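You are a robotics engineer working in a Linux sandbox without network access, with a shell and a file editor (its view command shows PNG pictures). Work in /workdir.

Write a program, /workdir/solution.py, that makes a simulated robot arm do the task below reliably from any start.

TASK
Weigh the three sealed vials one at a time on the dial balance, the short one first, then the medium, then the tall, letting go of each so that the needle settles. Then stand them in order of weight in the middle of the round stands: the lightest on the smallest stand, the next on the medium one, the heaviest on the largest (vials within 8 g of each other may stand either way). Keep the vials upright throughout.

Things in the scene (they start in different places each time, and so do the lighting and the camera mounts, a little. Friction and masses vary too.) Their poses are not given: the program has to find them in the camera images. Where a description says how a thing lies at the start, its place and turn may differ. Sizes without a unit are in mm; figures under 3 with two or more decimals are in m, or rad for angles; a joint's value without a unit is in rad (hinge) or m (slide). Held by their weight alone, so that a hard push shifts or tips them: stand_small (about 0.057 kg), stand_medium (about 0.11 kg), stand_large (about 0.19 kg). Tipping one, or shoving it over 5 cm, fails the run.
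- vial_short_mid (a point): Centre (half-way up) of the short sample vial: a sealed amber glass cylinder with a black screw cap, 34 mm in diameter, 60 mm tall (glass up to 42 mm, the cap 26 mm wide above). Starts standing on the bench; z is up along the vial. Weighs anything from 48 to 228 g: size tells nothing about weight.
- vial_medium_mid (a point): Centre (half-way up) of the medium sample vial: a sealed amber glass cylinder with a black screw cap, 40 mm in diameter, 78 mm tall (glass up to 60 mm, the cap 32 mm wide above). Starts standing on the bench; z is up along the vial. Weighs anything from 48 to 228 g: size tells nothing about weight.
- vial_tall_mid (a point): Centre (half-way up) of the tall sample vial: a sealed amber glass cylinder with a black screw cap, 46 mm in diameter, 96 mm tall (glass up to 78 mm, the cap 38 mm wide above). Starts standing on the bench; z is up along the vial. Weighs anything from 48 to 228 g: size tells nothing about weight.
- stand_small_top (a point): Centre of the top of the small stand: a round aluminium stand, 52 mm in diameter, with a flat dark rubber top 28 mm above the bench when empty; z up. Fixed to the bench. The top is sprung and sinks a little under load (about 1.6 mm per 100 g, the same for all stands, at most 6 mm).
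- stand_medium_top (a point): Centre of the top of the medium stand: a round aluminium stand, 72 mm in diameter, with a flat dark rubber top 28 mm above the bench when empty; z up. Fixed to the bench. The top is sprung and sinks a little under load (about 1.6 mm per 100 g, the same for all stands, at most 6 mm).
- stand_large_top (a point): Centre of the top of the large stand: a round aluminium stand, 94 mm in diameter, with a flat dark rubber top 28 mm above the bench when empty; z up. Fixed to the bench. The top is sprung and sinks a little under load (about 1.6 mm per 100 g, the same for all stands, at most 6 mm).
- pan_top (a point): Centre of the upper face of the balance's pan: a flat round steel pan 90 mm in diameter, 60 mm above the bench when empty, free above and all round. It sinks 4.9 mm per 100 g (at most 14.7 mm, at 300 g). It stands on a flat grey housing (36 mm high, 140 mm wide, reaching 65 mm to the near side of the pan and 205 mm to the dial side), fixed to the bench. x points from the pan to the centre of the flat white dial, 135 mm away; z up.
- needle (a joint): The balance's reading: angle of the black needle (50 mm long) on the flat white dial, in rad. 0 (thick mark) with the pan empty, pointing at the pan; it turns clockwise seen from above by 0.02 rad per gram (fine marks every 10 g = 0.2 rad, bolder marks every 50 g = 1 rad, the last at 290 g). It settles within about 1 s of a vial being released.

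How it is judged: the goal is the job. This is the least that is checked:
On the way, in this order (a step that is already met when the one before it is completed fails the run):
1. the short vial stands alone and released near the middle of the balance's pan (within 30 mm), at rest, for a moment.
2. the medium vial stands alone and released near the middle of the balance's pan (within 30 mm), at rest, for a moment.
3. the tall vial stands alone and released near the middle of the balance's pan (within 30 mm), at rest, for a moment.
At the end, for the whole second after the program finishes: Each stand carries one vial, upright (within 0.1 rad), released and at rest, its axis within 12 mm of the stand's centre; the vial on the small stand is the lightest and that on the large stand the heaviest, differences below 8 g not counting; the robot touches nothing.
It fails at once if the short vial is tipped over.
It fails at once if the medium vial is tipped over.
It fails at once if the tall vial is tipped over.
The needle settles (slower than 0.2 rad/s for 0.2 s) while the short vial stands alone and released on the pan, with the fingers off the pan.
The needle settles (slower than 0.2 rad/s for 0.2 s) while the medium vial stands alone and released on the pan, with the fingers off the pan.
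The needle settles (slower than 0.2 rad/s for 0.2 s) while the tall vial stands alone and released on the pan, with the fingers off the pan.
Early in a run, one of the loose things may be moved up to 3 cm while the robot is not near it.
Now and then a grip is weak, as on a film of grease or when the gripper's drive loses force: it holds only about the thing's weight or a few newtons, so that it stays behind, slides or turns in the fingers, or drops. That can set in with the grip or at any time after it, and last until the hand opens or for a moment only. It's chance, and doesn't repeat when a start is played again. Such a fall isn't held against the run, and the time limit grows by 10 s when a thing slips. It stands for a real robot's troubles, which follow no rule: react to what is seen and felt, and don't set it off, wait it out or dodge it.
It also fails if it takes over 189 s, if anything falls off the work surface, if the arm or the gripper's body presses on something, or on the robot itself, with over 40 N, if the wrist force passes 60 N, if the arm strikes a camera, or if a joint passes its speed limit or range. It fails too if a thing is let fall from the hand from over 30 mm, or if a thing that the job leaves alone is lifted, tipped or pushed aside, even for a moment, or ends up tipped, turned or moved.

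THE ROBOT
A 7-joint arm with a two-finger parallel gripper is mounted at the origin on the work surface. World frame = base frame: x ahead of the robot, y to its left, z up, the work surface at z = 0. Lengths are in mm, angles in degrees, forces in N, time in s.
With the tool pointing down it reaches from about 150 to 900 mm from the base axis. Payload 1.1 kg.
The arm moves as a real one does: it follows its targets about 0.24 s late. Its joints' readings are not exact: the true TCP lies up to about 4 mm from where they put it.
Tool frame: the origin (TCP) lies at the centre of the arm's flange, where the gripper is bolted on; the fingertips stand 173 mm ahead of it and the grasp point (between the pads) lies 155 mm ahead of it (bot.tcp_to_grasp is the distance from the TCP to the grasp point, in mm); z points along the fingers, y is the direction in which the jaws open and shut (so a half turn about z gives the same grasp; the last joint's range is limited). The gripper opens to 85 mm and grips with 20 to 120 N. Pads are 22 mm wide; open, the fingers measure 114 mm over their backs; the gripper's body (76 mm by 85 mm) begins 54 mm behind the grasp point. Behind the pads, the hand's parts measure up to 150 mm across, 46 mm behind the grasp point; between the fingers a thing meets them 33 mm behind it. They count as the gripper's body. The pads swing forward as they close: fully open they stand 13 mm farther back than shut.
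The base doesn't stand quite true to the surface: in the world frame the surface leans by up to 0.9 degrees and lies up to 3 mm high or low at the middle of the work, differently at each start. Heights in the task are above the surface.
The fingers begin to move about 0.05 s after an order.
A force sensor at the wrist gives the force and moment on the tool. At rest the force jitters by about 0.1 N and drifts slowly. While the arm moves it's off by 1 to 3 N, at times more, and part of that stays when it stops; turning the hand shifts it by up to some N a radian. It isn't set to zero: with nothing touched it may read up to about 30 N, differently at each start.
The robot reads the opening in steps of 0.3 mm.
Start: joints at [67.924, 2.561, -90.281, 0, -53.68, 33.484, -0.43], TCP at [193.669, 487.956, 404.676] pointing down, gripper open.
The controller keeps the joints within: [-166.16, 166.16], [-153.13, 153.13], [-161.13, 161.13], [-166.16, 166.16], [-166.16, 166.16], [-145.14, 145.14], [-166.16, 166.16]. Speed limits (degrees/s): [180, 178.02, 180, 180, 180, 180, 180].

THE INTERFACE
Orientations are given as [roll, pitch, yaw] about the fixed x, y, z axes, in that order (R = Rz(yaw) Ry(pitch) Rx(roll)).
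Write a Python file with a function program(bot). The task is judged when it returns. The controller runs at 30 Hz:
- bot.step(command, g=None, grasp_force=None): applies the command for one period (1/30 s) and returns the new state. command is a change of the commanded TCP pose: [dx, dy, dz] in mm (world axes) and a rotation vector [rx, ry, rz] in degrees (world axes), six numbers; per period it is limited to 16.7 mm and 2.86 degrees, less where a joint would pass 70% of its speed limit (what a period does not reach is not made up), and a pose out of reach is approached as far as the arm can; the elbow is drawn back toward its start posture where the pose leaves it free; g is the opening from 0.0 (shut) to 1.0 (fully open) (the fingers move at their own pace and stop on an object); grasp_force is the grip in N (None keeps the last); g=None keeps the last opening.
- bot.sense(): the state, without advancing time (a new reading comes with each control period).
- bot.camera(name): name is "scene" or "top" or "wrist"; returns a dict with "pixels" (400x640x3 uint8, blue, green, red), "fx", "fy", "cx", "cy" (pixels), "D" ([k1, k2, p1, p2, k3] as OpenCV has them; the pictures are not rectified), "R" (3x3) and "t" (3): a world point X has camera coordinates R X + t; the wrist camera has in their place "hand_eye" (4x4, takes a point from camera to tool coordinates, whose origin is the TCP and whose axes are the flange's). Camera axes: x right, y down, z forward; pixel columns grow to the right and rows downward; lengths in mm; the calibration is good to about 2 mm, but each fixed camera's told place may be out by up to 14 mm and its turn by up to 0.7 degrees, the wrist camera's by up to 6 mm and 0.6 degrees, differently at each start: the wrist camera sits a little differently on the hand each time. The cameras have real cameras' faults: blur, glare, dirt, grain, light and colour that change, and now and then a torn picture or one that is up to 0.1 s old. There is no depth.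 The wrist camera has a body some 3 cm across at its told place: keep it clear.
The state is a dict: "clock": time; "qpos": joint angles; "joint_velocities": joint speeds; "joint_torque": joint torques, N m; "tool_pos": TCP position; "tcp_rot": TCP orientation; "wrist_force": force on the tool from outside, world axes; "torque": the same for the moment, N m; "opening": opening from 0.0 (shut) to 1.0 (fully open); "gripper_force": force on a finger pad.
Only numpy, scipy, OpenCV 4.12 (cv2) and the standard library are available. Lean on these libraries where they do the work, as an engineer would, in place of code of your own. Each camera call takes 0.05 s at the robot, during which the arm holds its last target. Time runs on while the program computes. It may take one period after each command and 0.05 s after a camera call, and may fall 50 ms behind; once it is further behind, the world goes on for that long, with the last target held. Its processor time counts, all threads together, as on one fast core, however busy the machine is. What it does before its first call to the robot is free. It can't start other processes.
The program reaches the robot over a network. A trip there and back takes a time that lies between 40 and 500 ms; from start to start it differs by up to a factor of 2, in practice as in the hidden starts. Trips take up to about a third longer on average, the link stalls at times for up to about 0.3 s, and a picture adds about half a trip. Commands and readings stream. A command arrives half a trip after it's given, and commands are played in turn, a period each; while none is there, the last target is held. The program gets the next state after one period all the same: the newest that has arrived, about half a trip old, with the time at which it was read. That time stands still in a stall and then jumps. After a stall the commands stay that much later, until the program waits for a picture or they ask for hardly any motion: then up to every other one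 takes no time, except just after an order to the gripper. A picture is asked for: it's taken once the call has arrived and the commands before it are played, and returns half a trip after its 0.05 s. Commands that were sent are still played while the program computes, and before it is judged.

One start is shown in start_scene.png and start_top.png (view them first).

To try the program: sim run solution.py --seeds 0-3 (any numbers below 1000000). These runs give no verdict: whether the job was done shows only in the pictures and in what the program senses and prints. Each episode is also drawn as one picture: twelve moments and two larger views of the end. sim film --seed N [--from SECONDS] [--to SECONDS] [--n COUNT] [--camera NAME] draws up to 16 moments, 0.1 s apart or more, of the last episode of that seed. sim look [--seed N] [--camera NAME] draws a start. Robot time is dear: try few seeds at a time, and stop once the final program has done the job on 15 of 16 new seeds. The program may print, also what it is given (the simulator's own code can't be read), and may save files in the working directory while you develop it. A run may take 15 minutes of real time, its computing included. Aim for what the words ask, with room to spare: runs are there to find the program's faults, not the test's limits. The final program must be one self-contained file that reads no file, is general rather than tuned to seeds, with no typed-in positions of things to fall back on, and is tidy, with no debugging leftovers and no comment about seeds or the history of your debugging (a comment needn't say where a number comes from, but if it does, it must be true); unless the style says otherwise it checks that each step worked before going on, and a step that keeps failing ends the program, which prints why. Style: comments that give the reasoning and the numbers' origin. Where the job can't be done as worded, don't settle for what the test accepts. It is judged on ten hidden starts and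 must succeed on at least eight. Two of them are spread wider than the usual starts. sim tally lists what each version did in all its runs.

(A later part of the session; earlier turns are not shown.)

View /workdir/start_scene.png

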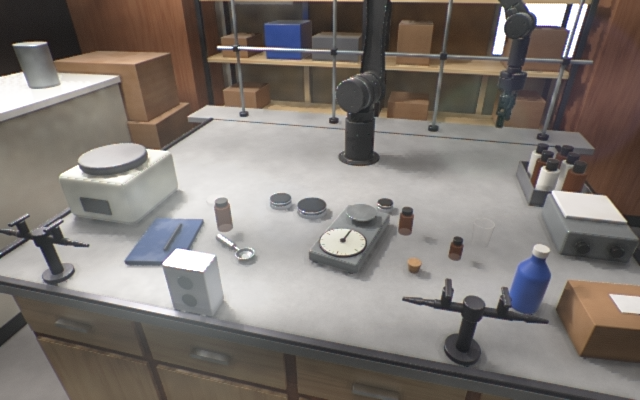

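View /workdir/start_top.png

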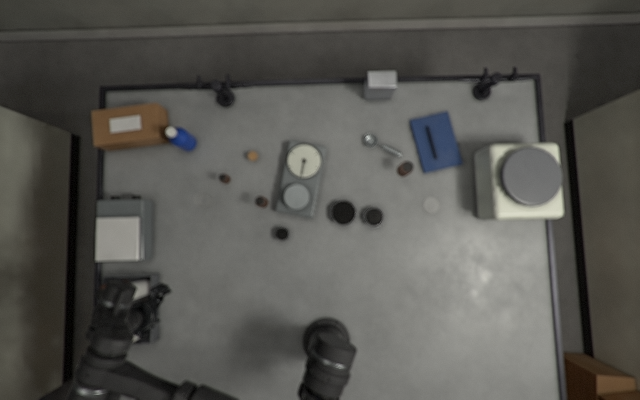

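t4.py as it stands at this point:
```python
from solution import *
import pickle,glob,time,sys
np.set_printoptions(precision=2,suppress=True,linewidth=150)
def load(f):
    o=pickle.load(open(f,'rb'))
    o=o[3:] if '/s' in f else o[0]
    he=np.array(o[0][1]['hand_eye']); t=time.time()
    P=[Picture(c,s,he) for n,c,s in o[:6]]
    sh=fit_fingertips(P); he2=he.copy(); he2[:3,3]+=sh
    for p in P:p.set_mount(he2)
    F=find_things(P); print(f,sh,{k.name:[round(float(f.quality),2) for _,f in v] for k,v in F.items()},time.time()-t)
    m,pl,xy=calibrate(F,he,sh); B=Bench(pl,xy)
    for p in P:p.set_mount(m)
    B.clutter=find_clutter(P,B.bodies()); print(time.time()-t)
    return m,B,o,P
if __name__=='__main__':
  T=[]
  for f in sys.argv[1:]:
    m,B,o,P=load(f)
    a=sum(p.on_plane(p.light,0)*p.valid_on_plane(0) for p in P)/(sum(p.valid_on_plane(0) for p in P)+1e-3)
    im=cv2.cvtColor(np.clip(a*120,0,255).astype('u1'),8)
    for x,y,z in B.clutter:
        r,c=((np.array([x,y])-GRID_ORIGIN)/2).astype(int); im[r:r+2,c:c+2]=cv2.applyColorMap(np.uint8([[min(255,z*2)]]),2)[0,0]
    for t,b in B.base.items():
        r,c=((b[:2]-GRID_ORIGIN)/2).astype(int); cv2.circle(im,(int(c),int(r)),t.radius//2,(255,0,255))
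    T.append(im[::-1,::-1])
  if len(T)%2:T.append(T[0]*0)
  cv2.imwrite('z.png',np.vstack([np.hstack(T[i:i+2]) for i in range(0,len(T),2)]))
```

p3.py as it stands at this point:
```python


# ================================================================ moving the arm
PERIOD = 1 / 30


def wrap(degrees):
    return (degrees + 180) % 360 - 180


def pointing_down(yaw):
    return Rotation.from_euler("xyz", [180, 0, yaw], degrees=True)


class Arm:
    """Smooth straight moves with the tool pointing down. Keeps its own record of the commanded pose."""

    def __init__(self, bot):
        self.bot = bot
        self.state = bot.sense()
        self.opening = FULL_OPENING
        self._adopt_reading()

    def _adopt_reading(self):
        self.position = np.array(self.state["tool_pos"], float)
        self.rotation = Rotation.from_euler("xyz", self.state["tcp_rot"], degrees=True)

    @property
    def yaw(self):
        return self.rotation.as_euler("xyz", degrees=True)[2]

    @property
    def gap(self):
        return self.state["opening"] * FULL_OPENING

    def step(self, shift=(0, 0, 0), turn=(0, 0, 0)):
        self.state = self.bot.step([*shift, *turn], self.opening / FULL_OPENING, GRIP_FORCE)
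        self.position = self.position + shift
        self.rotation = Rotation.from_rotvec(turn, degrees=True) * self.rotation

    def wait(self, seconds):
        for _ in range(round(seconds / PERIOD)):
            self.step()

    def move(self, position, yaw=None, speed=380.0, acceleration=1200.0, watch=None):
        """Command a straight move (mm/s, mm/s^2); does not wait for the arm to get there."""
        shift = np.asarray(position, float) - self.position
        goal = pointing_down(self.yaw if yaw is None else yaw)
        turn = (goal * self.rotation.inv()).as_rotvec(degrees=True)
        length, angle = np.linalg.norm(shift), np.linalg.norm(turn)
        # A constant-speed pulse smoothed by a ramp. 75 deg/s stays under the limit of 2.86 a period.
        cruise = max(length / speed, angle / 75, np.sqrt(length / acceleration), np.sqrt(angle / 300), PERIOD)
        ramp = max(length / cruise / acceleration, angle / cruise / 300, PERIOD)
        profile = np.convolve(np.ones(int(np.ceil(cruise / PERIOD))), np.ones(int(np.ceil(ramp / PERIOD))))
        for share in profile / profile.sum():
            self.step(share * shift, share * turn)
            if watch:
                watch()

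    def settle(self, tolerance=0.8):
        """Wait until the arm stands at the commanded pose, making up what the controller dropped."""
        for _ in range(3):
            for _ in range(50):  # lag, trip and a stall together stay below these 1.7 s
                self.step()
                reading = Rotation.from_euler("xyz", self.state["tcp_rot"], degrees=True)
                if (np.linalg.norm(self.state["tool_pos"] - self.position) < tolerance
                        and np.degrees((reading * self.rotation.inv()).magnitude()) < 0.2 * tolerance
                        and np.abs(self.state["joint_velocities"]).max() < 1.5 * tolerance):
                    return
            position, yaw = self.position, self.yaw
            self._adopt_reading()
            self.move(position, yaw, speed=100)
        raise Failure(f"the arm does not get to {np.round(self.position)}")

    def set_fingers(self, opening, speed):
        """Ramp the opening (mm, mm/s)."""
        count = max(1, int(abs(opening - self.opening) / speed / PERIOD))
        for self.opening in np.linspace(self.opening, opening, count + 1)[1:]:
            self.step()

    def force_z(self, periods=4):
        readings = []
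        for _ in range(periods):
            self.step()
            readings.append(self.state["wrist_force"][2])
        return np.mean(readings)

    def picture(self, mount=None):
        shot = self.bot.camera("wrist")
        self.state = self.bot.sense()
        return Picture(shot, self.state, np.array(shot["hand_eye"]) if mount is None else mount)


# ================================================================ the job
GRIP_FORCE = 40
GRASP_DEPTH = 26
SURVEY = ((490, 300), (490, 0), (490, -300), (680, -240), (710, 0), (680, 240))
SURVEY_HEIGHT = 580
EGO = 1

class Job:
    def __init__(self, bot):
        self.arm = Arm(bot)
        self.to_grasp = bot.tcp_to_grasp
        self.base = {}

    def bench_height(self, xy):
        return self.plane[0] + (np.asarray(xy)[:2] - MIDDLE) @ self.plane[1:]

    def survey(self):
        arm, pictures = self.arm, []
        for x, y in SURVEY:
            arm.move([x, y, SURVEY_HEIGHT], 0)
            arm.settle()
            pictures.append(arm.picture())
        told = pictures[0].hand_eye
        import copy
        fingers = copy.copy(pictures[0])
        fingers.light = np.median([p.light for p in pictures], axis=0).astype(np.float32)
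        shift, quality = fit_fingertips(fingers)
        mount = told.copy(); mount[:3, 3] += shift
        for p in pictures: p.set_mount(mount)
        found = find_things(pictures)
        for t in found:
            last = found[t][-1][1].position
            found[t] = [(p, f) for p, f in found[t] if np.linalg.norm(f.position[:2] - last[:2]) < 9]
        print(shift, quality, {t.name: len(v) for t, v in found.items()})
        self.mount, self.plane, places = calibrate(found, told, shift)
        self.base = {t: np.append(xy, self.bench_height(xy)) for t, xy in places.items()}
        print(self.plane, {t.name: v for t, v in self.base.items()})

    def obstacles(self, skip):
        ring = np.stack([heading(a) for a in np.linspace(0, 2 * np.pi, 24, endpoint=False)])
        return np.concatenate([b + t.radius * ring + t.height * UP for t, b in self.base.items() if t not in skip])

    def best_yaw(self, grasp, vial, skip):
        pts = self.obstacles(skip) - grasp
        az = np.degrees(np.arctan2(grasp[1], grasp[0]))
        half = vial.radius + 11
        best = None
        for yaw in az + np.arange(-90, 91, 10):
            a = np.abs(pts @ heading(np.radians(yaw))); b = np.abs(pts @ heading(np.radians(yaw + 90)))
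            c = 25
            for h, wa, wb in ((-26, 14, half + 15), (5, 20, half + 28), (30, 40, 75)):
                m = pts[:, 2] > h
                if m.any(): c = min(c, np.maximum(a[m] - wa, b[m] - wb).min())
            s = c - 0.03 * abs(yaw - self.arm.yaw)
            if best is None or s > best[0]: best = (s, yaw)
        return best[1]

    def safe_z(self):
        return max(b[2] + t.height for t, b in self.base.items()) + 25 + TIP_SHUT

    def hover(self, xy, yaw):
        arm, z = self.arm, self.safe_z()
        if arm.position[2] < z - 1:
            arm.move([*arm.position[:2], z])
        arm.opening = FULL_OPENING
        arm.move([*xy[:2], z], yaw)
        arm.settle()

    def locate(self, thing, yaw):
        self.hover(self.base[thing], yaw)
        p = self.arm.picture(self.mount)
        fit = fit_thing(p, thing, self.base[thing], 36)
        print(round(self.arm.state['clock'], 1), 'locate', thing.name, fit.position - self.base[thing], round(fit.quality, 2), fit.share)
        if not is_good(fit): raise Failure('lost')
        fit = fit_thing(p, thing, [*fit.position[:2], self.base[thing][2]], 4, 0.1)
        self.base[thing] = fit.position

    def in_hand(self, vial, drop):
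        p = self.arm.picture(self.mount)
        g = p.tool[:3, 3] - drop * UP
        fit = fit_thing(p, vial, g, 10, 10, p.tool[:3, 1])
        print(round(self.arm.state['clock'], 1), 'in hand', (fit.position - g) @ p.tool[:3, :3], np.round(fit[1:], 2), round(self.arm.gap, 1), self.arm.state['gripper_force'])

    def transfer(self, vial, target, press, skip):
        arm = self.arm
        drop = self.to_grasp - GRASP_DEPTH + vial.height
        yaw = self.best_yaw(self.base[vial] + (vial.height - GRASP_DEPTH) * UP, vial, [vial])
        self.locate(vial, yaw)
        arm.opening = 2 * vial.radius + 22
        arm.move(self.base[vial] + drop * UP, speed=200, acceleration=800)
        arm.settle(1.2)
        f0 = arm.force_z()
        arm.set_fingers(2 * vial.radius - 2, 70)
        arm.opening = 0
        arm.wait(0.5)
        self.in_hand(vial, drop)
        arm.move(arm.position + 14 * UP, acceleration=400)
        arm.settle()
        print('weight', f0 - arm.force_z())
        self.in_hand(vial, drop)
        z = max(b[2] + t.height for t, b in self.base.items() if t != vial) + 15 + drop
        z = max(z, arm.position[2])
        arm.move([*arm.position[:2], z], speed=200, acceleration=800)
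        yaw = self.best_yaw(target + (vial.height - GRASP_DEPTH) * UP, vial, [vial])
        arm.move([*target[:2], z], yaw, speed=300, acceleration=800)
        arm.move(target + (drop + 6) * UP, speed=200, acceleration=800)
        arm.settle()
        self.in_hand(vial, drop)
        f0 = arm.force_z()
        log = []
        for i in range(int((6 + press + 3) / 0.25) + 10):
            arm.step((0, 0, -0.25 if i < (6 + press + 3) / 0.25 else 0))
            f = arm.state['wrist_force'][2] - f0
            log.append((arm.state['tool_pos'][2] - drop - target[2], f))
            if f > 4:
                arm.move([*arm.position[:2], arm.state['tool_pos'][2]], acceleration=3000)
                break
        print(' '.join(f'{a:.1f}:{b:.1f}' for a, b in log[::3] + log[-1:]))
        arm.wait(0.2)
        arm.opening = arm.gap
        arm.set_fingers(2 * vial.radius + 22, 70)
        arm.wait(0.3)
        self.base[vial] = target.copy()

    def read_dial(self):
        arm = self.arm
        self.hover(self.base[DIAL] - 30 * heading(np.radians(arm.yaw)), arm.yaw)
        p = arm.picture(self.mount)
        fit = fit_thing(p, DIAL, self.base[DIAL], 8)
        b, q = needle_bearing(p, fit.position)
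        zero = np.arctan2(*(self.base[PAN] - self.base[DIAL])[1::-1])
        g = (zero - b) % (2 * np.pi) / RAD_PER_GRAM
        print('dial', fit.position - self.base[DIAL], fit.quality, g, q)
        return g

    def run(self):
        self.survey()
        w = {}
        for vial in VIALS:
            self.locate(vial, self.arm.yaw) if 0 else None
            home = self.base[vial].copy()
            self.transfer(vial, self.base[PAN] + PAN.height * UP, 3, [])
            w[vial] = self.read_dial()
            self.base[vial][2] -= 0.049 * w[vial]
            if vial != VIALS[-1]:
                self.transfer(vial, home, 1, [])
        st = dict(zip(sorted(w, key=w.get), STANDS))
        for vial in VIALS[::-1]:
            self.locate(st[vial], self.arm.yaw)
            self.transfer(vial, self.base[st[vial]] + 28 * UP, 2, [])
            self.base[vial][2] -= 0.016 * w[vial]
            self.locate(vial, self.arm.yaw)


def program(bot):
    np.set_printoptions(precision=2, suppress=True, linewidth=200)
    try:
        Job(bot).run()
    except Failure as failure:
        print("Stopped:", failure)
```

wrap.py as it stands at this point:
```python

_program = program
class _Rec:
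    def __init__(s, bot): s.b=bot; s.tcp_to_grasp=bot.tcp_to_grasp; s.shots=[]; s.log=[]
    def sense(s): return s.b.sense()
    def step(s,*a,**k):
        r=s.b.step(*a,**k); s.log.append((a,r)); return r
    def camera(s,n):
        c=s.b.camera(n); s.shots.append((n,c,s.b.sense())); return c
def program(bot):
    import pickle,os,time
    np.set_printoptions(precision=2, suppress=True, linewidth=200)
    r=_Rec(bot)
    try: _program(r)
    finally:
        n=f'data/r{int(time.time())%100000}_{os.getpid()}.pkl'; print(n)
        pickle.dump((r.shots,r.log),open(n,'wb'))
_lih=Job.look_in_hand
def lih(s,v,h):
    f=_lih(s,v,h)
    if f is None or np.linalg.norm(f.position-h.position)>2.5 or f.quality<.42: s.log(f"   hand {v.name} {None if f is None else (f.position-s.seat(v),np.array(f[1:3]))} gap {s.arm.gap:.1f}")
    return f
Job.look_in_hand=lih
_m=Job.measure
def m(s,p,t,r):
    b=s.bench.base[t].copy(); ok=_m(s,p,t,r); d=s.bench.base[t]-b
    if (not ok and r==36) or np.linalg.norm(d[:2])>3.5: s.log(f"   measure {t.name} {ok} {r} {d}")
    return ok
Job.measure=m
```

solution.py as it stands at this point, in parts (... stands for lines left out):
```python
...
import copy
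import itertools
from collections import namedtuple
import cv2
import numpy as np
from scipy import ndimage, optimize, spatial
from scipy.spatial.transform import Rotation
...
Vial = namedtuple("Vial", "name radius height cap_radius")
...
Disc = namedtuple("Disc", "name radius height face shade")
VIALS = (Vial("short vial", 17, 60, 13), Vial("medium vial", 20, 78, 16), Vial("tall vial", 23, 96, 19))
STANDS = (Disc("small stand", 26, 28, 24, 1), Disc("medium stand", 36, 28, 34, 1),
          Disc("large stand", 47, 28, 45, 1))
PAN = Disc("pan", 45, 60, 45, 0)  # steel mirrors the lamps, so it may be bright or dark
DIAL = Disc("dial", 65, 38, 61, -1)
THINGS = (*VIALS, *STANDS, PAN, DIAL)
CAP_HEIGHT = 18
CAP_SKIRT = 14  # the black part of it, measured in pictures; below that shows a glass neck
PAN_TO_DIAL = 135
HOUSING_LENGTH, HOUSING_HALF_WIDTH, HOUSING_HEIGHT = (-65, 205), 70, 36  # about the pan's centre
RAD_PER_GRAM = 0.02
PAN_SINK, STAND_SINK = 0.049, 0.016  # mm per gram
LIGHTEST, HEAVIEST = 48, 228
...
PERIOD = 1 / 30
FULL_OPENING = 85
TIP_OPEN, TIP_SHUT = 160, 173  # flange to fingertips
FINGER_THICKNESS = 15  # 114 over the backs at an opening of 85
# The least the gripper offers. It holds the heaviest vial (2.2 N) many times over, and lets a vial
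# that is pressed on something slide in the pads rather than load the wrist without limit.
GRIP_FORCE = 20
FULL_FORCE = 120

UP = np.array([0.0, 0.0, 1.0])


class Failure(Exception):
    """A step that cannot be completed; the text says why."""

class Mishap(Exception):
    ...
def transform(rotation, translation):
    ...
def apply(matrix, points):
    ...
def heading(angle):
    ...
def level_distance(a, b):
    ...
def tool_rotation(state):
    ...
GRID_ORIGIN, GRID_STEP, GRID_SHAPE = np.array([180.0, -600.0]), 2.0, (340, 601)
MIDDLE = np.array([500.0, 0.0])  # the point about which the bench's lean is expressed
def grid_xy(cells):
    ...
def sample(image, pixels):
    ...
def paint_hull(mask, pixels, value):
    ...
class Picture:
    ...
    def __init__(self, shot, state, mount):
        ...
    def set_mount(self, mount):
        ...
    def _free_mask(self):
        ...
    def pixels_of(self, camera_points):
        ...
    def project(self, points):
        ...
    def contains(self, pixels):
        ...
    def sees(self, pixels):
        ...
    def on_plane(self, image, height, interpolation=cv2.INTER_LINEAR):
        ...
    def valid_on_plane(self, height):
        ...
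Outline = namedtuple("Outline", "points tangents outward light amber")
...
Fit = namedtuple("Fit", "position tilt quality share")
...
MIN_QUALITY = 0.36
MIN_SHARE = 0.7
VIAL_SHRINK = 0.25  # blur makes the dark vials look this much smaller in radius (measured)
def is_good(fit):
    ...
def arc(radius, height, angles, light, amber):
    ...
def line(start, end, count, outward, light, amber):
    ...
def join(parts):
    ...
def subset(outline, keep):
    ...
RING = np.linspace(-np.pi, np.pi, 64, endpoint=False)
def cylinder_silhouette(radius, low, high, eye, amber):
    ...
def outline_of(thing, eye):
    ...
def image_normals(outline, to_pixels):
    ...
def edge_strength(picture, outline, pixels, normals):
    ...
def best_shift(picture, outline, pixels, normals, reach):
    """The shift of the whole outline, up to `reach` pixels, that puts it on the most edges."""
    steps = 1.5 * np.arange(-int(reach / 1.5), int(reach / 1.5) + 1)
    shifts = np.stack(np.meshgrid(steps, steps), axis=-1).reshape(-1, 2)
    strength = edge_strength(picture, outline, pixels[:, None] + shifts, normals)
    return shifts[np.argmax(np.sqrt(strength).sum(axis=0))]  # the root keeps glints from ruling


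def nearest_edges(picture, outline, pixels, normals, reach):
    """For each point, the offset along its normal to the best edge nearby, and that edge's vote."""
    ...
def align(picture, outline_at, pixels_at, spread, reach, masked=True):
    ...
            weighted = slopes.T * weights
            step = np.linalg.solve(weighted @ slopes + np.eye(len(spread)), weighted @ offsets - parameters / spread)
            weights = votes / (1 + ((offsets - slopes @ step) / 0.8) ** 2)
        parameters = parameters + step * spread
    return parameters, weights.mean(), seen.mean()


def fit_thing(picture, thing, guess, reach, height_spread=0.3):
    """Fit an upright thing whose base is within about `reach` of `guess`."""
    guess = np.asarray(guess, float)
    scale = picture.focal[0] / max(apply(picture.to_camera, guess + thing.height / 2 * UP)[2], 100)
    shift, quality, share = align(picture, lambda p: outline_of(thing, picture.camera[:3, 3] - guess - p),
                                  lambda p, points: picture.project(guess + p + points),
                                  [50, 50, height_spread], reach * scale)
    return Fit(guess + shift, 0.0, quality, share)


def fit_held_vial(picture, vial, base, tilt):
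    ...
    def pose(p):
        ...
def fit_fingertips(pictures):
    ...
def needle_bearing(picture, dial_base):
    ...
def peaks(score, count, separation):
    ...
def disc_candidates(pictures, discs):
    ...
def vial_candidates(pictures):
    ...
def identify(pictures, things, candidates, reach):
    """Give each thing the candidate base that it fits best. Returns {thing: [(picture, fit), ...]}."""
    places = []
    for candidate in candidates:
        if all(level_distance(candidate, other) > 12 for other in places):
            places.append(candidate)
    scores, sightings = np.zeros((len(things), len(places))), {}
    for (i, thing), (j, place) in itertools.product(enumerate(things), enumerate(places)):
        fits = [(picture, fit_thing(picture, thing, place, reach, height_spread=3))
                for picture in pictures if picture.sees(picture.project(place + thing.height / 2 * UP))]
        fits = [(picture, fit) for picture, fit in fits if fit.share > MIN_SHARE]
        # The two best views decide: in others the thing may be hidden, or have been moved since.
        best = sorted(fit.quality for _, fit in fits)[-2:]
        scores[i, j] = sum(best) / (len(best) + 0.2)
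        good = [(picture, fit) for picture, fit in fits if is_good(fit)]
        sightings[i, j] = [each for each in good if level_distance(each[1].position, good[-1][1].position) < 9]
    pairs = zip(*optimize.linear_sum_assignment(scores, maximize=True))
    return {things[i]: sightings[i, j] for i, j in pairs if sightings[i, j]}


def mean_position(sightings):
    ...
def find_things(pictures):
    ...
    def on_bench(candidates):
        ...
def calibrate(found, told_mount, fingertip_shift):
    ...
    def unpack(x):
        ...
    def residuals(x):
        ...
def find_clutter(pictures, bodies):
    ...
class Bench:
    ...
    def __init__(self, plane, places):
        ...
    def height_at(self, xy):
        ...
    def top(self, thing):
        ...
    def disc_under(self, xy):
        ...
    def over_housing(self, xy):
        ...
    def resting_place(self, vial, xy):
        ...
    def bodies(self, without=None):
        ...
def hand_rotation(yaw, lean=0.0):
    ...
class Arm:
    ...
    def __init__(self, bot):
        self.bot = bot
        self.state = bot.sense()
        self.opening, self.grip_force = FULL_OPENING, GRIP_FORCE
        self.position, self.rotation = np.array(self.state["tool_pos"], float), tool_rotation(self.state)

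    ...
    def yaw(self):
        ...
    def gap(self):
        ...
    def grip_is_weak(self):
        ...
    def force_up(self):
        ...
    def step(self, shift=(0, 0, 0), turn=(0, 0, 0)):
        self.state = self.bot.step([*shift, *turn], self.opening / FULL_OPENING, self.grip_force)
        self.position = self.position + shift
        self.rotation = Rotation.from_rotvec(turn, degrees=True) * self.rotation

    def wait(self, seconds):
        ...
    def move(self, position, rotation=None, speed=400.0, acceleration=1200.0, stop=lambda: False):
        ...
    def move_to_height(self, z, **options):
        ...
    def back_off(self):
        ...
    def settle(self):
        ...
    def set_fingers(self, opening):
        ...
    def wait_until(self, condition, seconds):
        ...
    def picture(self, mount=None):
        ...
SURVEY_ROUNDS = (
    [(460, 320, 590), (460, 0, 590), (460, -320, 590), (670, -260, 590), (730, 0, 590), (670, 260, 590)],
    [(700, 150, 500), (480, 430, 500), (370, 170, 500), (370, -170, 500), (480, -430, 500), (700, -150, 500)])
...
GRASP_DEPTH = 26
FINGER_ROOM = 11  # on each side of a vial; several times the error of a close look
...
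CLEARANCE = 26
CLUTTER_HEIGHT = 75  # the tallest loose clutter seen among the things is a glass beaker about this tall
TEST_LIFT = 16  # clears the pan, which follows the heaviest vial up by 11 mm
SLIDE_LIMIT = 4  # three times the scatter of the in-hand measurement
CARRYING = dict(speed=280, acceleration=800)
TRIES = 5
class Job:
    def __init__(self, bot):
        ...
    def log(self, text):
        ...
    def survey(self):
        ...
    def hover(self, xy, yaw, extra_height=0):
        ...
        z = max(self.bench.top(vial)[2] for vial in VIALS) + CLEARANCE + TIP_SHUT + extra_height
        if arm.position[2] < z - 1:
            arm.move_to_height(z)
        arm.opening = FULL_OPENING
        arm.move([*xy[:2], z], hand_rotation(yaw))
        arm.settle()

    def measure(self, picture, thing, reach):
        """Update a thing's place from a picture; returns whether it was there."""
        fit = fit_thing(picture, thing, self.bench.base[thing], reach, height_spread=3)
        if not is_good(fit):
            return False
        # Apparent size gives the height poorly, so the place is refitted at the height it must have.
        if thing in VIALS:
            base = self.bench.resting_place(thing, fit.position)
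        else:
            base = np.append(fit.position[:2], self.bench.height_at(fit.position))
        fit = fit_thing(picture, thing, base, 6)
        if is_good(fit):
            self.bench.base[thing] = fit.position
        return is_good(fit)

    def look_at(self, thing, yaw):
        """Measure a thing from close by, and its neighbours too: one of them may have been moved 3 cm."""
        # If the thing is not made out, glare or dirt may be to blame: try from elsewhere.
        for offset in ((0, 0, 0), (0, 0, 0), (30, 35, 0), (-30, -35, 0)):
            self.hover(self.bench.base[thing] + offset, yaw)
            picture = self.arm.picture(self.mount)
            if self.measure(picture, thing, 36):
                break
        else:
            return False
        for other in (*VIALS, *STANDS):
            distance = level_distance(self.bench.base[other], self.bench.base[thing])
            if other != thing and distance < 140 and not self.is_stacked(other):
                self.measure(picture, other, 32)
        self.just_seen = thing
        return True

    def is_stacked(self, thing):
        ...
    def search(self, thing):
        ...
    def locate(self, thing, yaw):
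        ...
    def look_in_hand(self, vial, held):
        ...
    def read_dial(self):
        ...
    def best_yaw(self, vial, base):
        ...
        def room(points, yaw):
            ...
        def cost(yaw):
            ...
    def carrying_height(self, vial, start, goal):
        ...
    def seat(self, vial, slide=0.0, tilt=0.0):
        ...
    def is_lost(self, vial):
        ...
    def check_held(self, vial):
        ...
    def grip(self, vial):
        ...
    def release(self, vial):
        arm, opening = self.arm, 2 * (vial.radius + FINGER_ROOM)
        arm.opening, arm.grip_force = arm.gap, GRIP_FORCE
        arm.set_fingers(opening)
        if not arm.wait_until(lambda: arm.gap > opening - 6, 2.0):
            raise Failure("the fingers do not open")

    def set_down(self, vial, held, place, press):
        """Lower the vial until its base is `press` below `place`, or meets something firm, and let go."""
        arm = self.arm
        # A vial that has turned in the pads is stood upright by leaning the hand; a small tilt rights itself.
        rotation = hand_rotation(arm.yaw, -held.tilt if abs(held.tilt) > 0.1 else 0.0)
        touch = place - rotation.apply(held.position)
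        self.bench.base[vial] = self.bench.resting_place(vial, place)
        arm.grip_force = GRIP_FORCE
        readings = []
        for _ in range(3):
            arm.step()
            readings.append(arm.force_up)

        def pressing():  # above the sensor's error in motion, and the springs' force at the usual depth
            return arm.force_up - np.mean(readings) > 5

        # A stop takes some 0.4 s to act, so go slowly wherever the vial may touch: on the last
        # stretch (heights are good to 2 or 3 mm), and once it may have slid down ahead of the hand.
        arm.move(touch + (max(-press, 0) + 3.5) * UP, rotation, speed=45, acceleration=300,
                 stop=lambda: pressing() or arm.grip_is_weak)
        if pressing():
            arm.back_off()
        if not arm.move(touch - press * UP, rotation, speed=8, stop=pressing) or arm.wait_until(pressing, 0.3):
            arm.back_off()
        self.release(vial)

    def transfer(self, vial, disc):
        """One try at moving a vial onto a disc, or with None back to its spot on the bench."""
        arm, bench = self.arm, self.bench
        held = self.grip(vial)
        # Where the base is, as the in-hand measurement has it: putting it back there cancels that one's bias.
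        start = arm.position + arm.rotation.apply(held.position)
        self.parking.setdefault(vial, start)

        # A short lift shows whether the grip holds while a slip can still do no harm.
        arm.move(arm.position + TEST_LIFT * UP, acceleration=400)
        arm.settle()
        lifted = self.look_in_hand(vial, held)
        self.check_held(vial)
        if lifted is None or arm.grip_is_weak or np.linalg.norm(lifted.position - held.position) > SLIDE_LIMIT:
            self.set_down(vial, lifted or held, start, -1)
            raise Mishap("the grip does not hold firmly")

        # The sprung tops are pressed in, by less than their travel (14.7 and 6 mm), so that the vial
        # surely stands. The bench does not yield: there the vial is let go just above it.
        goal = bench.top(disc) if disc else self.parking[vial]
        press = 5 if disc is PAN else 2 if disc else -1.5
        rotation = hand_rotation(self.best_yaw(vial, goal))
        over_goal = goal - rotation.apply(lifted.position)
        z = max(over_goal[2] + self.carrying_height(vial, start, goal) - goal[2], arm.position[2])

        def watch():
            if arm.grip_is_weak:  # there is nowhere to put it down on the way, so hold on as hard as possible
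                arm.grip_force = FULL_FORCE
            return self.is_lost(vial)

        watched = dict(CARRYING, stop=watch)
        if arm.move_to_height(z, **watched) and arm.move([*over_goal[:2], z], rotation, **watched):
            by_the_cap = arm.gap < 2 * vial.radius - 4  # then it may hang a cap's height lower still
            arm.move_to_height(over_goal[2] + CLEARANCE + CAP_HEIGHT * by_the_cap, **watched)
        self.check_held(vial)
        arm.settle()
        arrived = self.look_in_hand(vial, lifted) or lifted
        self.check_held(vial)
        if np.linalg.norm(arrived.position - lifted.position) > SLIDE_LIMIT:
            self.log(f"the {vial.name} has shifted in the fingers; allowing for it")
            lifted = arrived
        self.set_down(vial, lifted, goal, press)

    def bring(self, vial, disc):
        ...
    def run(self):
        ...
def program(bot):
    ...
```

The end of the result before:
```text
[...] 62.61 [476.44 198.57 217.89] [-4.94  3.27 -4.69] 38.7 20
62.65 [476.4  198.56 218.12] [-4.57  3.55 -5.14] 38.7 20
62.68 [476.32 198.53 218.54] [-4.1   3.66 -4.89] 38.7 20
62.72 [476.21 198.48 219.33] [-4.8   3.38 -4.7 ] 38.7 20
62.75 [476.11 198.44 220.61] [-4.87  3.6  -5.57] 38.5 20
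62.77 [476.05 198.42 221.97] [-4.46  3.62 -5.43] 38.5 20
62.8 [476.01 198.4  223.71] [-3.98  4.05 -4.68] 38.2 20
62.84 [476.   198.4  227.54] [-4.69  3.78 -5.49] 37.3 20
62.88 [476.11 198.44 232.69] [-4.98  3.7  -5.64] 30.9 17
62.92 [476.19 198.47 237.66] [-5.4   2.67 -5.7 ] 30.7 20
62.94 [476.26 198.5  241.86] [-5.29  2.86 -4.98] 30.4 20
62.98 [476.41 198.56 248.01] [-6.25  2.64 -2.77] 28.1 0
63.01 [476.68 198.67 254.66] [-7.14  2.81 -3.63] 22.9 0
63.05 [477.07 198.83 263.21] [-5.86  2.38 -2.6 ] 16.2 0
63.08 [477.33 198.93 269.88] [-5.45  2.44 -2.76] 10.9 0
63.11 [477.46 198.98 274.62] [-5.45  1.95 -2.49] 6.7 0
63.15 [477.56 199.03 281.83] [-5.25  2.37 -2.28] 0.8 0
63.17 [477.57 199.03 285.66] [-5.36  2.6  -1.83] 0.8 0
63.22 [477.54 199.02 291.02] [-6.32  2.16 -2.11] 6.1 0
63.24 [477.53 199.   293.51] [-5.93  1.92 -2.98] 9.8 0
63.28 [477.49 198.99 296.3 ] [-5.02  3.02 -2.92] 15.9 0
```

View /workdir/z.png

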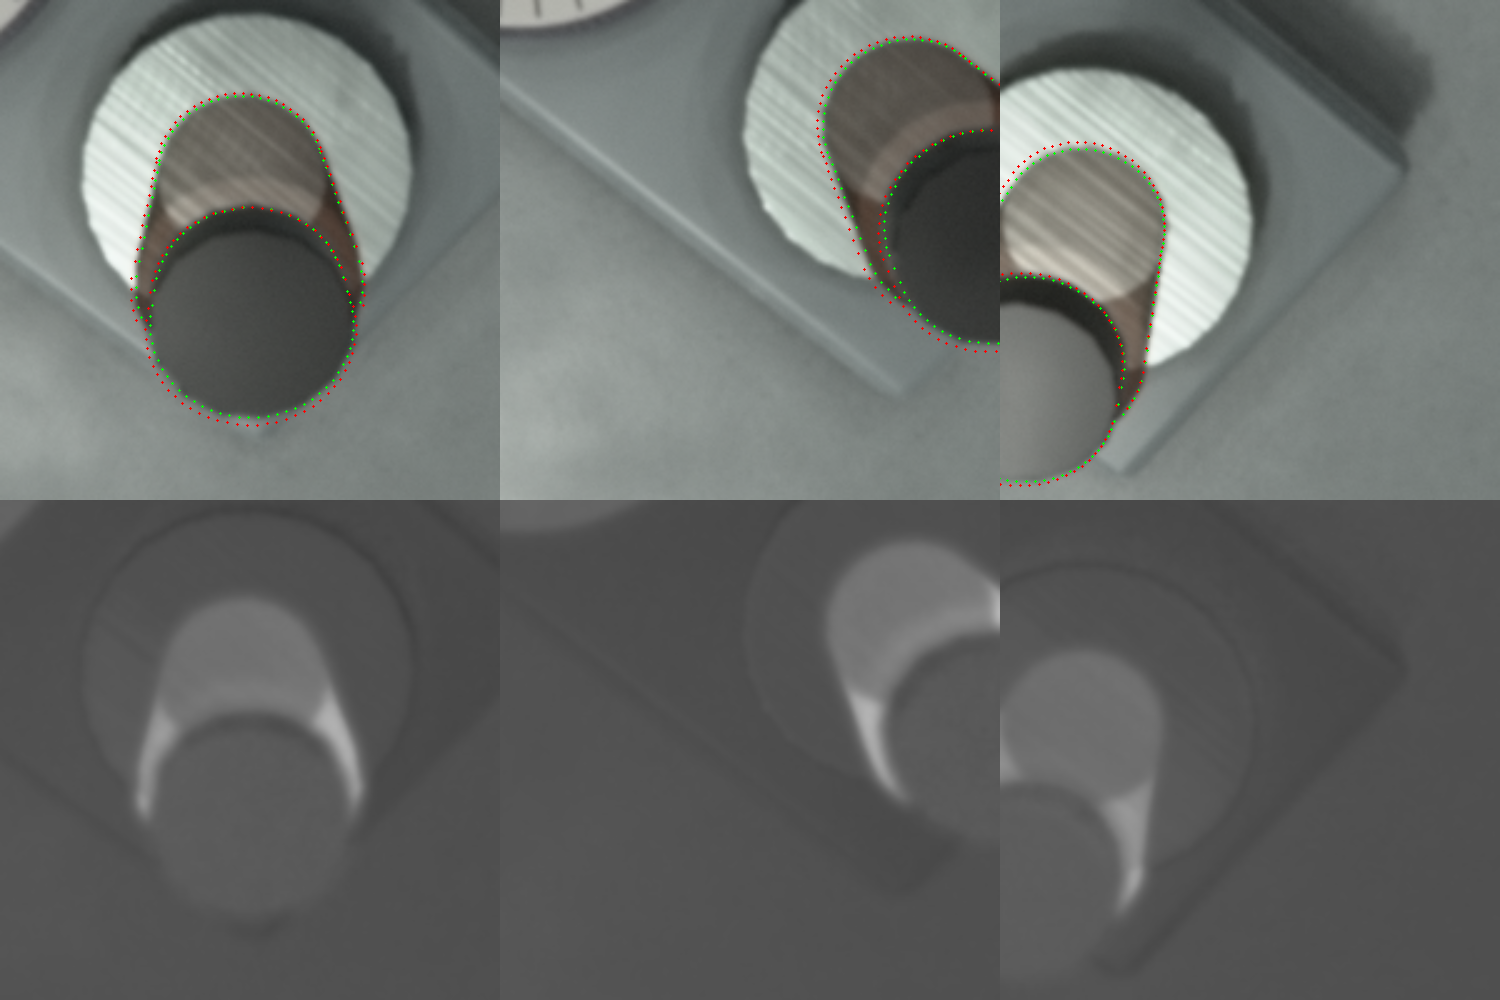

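```bash
cd /workdir; cat > pk.py <<'E'
import pickle,sys,numpy as np
np.set_printoptions(precision=1,suppress=True)
sh,log=pickle.load(open(sys.argv[1],'rb'))
f=np.array([s['wrist_force'] for a,s in log]); k=np.argmax(np.linalg.norm(f-f[0],axis=1))
for a,s in log[k-36:k+16:2]: print(round(s['clock'],2),round(a[0][2],2),s['tool_pos'],s['wrist_force']-f[0],round(s['opening']*85,1),round(s['gripper_force']))
E
python3 pk.py data/r21874_28547.pkl
```

```text
68.26 0 [475.6 198.3 210.7] [-0.9  0.2  0.2] 61.9 0
68.32 0 [475.7 198.4 207.3] [-0.4  0.7 -0.2] 61.9 0
68.39 0 [475.9 198.4 204.9] [-0.8  0.9  0.2] 61.9 0
68.45 0 [476.1 198.5 204. ] [-0.6  1.1  0.4] 61.9 0
68.52 0 [476.2 198.6 203.4] [-0.8  0.2  0.5] 61.9 0
68.59 0 [476.2 198.6 203. ] [-0.5  0.6  0.4] 61.9 0
68.66 0 [476.2 198.6 202.7] [-0.5  0.5  0.3] 61.9 0
68.72 0 [476.1 198.5 202.4] [-0.8  0.6  0.3] 61.9 0
68.79 0 [476.1 198.5 202.2] [-0.6  0.4  0.3] 61.9 0
68.86 0 [476.  198.5 202.1] [-0.9  0.2  0.4] 61.9 0
68.92 0 [476.  198.5 202. ] [-0.7  0.4  0.3] 61.9 0
68.97 0 [476.  198.5 201.9] [-0.6  0.6  0.4] 61.9 0
69.05 0 [476.  198.5 201.9] [-0.8  0.4  0.5] 61.9 0
69.12 0 [476.  198.5 201.8] [-0.6  0.5  0.4] 58.0 0
69.18 0 [476.  198.5 201.8] [-0.7  0.4  0.4] 53.2 0
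69.25 0 [476.  198.5 201.8] [-0.6  0.4  0.1] 48.5 0
69.32 0 [476.  198.5 201.8] [-0.5  0.4  0.4] 43.8 0
69.38 0 [476.  198.5 201.9] [-2.6  0.8  9.2] 39.3 19
69.66 0.89 [476.3 198.6 202.3] [-4.8 -1.2 30.7] 37.1 117
69.74 1.78 [476.3 198.6 202.3] [-4.7 -1.2 30.5] 37.1 117
69.8 2.67 [476.3 198.6 202.3] [-4.8 -1.3 30.5] 37.1 117
69.88 1.78 [476.3 198.6 202.3] [-4.8 -1.3 30.6] 37.1 117
69.93 0.89 [476.3 198.6 202.3] [-3.  -0.5 20.5] 37.1 118
70.01 0 [476.2 198.6 202.5] [-0.7  0.3 -2.1] 37.1 120
70.07 0 [475.5 198.3 203.4] [-0.9  0.5 -2.2] 37.1 120
70.13 0 [474.3 197.8 205.6] [-1.3 -0.  -3.3] 37.1 120
```

```bash
cd /workdir; python3 - <<'E'
s=open('solution.py').read()
def rep(a,b):
    global s
    assert s.count(a)==1,a
    s=s.replace(a,b)
rep("FULL_FORCE = 120\n","")
rep("self.opening, self.grip_force = FULL_OPENING, GRIP_FORCE","self.opening = FULL_OPENING")
rep("self.opening / FULL_OPENING, self.grip_force)","self.opening / FULL_OPENING, GRIP_FORCE)")
rep("arm.opening, arm.grip_force = arm.gap, GRIP_FORCE","arm.opening = arm.gap")
rep("        arm.grip_force = GRIP_FORCE\n","")
rep('''    steps = 1.5 * np.arange(-int(reach / 1.5), int(reach / 1.5) + 1)
    shifts = np.stack(np.meshgrid(steps, steps), axis=-1).reshape(-1, 2)
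    strength = edge_strength(picture, outline, pixels[:, None] + shifts, normals)
    return shifts[np.argmax(np.sqrt(strength).sum(axis=0))]  # the root keeps glints from ruling
''','''    steps = 1.5 * np.arange(-int(reach / 1.5), int(reach / 1.5) + 1)
    shifts = np.stack(np.meshgrid(steps, steps), axis=-1).reshape(-1, 2)
    some = slice(None, None, 2)  # half the points and small batches keep a wide search cheap
    outline, pixels, normals = subset(outline, some), pixels[some], normals[some]
    scores = [np.sqrt(edge_strength(picture, outline, pixels[:, None] + batch, normals)).sum(axis=0)
              for batch in np.array_split(shifts, len(shifts) // 200 + 1)]  # the root keeps glints from ruling
    return shifts[np.argmax(np.concatenate(scores))]
''')
rep("def fit_thing(picture, thing, guess, reach, height_spread=0.3):","def fit_thing(picture, thing, guess, reach):")
rep("[50, 50, height_spread], reach * scale)","[50, 50, 3], reach * scale)")
rep("fit_thing(picture, thing, place, reach, height_spread=3))","fit_thing(picture, thing, place, reach))")
a=s.index('    def measure('); b=s.index('    def look_at(')
s=s[:a]+'''    def measure(self, picture, thing):
        """Update a thing's place from a picture; returns whether it was there."""
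        bench = self.bench
        fit = fit_thing(picture, thing, bench.base[thing], 8)
        if fit.quality < 0.52 and fit.share > 0:  # not clearly in its place: it may have been moved 3 cm
            fit = max(fit, fit_thing(picture, thing, bench.base[thing], 36), key=lambda each: each.quality)
        if not is_good(fit):
            return False
        # Apparent size gives the range poorly, so slide along the line of sight to the known height.
        z = bench.resting_place(thing, fit.position)[2] if thing in VIALS else bench.height_at(fit.position)
        sight = fit.position + 0.7 * thing.height * UP - picture.camera[:3, 3]  # most edges lie near the top
        bench.base[thing] = fit.position + sight * (z - fit.position[2]) / sight[2]
        return abs(z - fit.position[2]) < 15

'''+s[b:]
rep('''        bench.base[thing] = fit.position + sight * (z - fit.position[2]) / sight[2]
        return abs(z - fit.position[2]) < 15''','''        bench.base[thing] = fit.position + sight * (z - fit.position[2]) / sight[2]
        return True''')
rep("self.measure(picture, thing, 36)","self.measure(picture, thing)")
rep("self.measure(picture, other, 32)","self.measure(picture, other)")
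a=s.index('        # The sprung tops are pressed in'); b=s.index('        self.check_held(vial)\n        arm.settle()\n        arrived')
s=s[:a]+'''        # The sprung tops are pressed in, by less than their travel (14.7 and 6 mm), so that the vial
        # surely stands. The bench does not yield: there the vial is let go just above it.
        goal = bench.top(disc) if disc else self.parking[vial]
        press = 5 if disc is PAN else 2 if disc else -1.5
        rotation = hand_rotation(self.best_yaw(vial, goal))
        hang = -rotation.apply(lifted.position)  # from the vial's base to the flange

        def slipping():  # the pads give a little, and the opening shrinks, as a vial slides to their tips
            return arm.grip_is_weak or arm.gap < firm_gap - 0.7

        z = max(self.carrying_height(vial, start, goal) + hang[2], arm.position[2])
        carrying = dict(CARRYING, stop=lambda: self.is_lost(vial))
        if arm.move_to_height(z, **CARRYING, stop=slipping):
            # From here on there is nowhere safe to put the vial down before the goal.
            arm.move([*(goal + hang)[:2], z], rotation, **carrying)
        else:
            self.log(f"the grip on the {vial.name} is failing; putting it back")
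            goal, press = start, -1
        self.check_held(vial)
        by_the_cap = arm.gap < 2 * vial.radius - 4  # then it may hang a cap's height lower still
        arm.move_to_height(min(goal[2] + hang[2] + CLEARANCE + CAP_HEIGHT * by_the_cap, arm.position[2]), **carrying)
'''+s[b:]
rep('''        held = self.grip(vial)
''','''        held = self.grip(vial)
        firm_gap = arm.gap
''')
rep('''        # A short lift shows''','''        def slipping():  # the pads give a little, and the opening shrinks, as a vial slides to their tips
            return arm.grip_is_weak or arm.gap < firm_gap - 0.7

        # A short lift shows''')
rep('''flange

        def slipping():  # the pads give a little, and the opening shrinks, as a vial slides to their tips
            return arm.grip_is_weak or arm.gap < firm_gap - 0.7

''','''flange
''')
rep("lifted is None or arm.grip_is_weak or np","lifted is None or slipping() or np")
open('solution.py','w').write(s)
s=open('wrap.py').read()
a=s.index('def m(s,p')
s=s[:a]+'''def m(s,p,t):
    b=s.bench.base[t].copy(); ok=_m(s,p,t); d=s.bench.base[t]-b
    if (not ok and level_distance(b,s.arm.position)<50) or np.linalg.norm(d[:2])>3.5: s.log(f"   measure {t.name} {ok} {d}")
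    return ok
Job.measure=m
'''
s=s.replace("np.linalg.norm(f.position-h.position)>2.5","np.linalg.norm(f.position-h.position)>4")
open('wrap.py','w').write(s)
E
cat > t12.py <<'E'
# hover pictures: quality of true fit, robustness to 30 mm moves, wrong-type quality; gap drift in sound grips
from t4 import *
import io,contextlib
rng=np.random.default_rng(0); Q={}
for f in sys.argv[1:]:
    with contextlib.redirect_stdout(io.StringIO()): m,B,o,P=load(f)
    for i,(n,c,s) in enumerate(o[6:]):
        if s['opening']<.98: continue
        p=Picture(c,s,m); xy=s['tool_pos'][:2]
        C=[(t,B.resting_place(t,xy)) for t in VIALS]+[(t,np.append(xy,B.height_at(xy))) for t in STANDS]
        F=[(t,fit_thing(p,t,g,8)) for t,g in C]
        t,b=max(F[:3],key=lambda e:e[1].quality)
        if b.quality<.36: t,b=max(F,key=lambda e:e[1].quality)
        if b.quality<.36: continue
        d=B.disc_under(xy); key=(t.name if t in VIALS else 'stand', 'bench' if d is None else d.name[-4:])
        wrong=max(e.quality for u,e in F if u!=t and (u in VIALS)==(t in VIALS))
        a=rng.uniform(0,6.3); g=b.position+heading(a)*rng.uniform(10,30)
        near=fit_thing(p,t,g,8); t0=time.time(); w=fit_thing(p,t,g,36); t0=time.time()-t0
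        Q.setdefault(key,[]).append((b.quality,wrong,near.quality*(level_distance(near.position,b.position)>3),level_distance(w.position,b.position),b.position[2]-dict(C)[t][2],t0))
for k,v in sorted(Q.items()):
    v=np.array(v); print(k,len(v),'min',v.min(0),'med',np.median(v,0),'max',v.max(0))
E
python3 t12.py data/r2*.pkl
python3 - <<'E'
import pickle,glob,numpy as np
for f in sorted(glob.glob('/workdir/data/r2*.pkl')):
    sh,log=pickle.load(open(f,'rb')); out=[];cur=[]
    for a,s in log:
        if a[1]==0 and s['gripper_force']>16: cur.append(s['opening']*85)
        elif a[1]>0 and cur:
            if len(cur)>30: out.append(round(cur[1]-min(cur[1:]),1))
            cur=[]
    print(f[-15:],*out)
E
```

```text
('medium vial', 'bench') 27 min [ 0.52  0.18  0.    0.01 -5.47  0.02] med [ 0.68  0.23  0.05  0.05 -1.9   0.03] max [ 0.78  0.27  0.16  0.41 -0.8   0.16]
('medium vial', 'pan') 10 min [ 0.48  0.18  0.    0.02 -6.52  0.03] med [ 0.64  0.21  0.08  0.08 -4.07  0.04] max [0.76 0.25 0.25 0.12 2.56 0.09]
('medium vial', 'tand') 8 min [ 0.48  0.17  0.    0.03 -3.55  0.03] med [ 0.58  0.2   0.02  0.09 -0.9   0.04] max [0.64 0.28 0.15 0.18 2.82 0.14]
('short vial', 'bench') 27 min [ 0.6   0.16  0.    0.05 -6.43  0.02] med [ 0.68  0.21  0.09  0.16 -3.82  0.04] max [ 0.74  0.25  0.24  0.46 -2.04  0.19]
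('short vial', 'pan') 9 min [ 0.53  0.17  0.    0.02 -9.18  0.03] med [ 0.68  0.2   0.09  0.14 -4.55  0.05] max [0.73 0.28 0.22 0.24 2.87 0.16]
('short vial', 'tand') 8 min [ 0.45  0.17  0.    0.03 -4.41  0.02] med [ 0.58  0.18  0.1   0.08 -2.02  0.04] max [0.7  0.23 0.27 0.34 0.89 0.1 ]
('stand', 'tand') 23 min [ 0.66  0.12  0.    0.   -3.04  0.01] med [ 0.76  0.16  0.07  0.06 -0.83  0.02] max [0.81 0.21 0.27 0.19 1.96 0.1 ]
('tall vial', 'bench') 9 min [ 0.56  0.18  0.    0.02 -1.78  0.04] med [ 0.67  0.21  0.05  0.04 -1.17  0.05] max [0.74 0.26 0.2  0.12 0.44 0.16]
('tall vial', 'pan') 20 min [ 0.5   0.18  0.    0.01 -6.75  0.03] med [ 0.63  0.21  0.08  0.06 -3.05  0.05] max [0.77 0.28 0.17 0.21 2.98 0.21]
('tall vial', 'tand') 8 min [ 0.55  0.16  0.    0.01 -1.14  0.03] med [0.62 0.2  0.07 0.02 0.04 0.05] max [0.7  0.28 0.17 0.07 1.59 0.12]
21081_13941.pkl 0.0 0.0 0.3 0.0 0.0 0.0 0.3 0.0
21109_13932.pkl 0.0 0.0 0.0 0.0 0.0 0.0 0.0
21131_13942.pkl 0.0 0.0 0.0 0.0 0.0 0.0 0.0 0.0
21132_13934.pkl 0.0 0.0 0.0 0.0 0.0 0.0 0.0 0.0
21874_28547.pkl 0.0 0.3 8.9 0.0 0.0 0.0 0.0 0.0 0.0
22276_32688.pkl 0.0 0.0 0.0 0.0 0.0
22301_32692.pkl 0.0 0.3 0.0 0.0 0.0 0.0 0.0 0.0
22545_32691.pkl 0.0 0.0 0.0 0.0 0.0 0.0 0.0 0.0
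22546_32687.pkl 0.0 0.0 0.3 0.0 0.0 0.0 0.0 0.0
```

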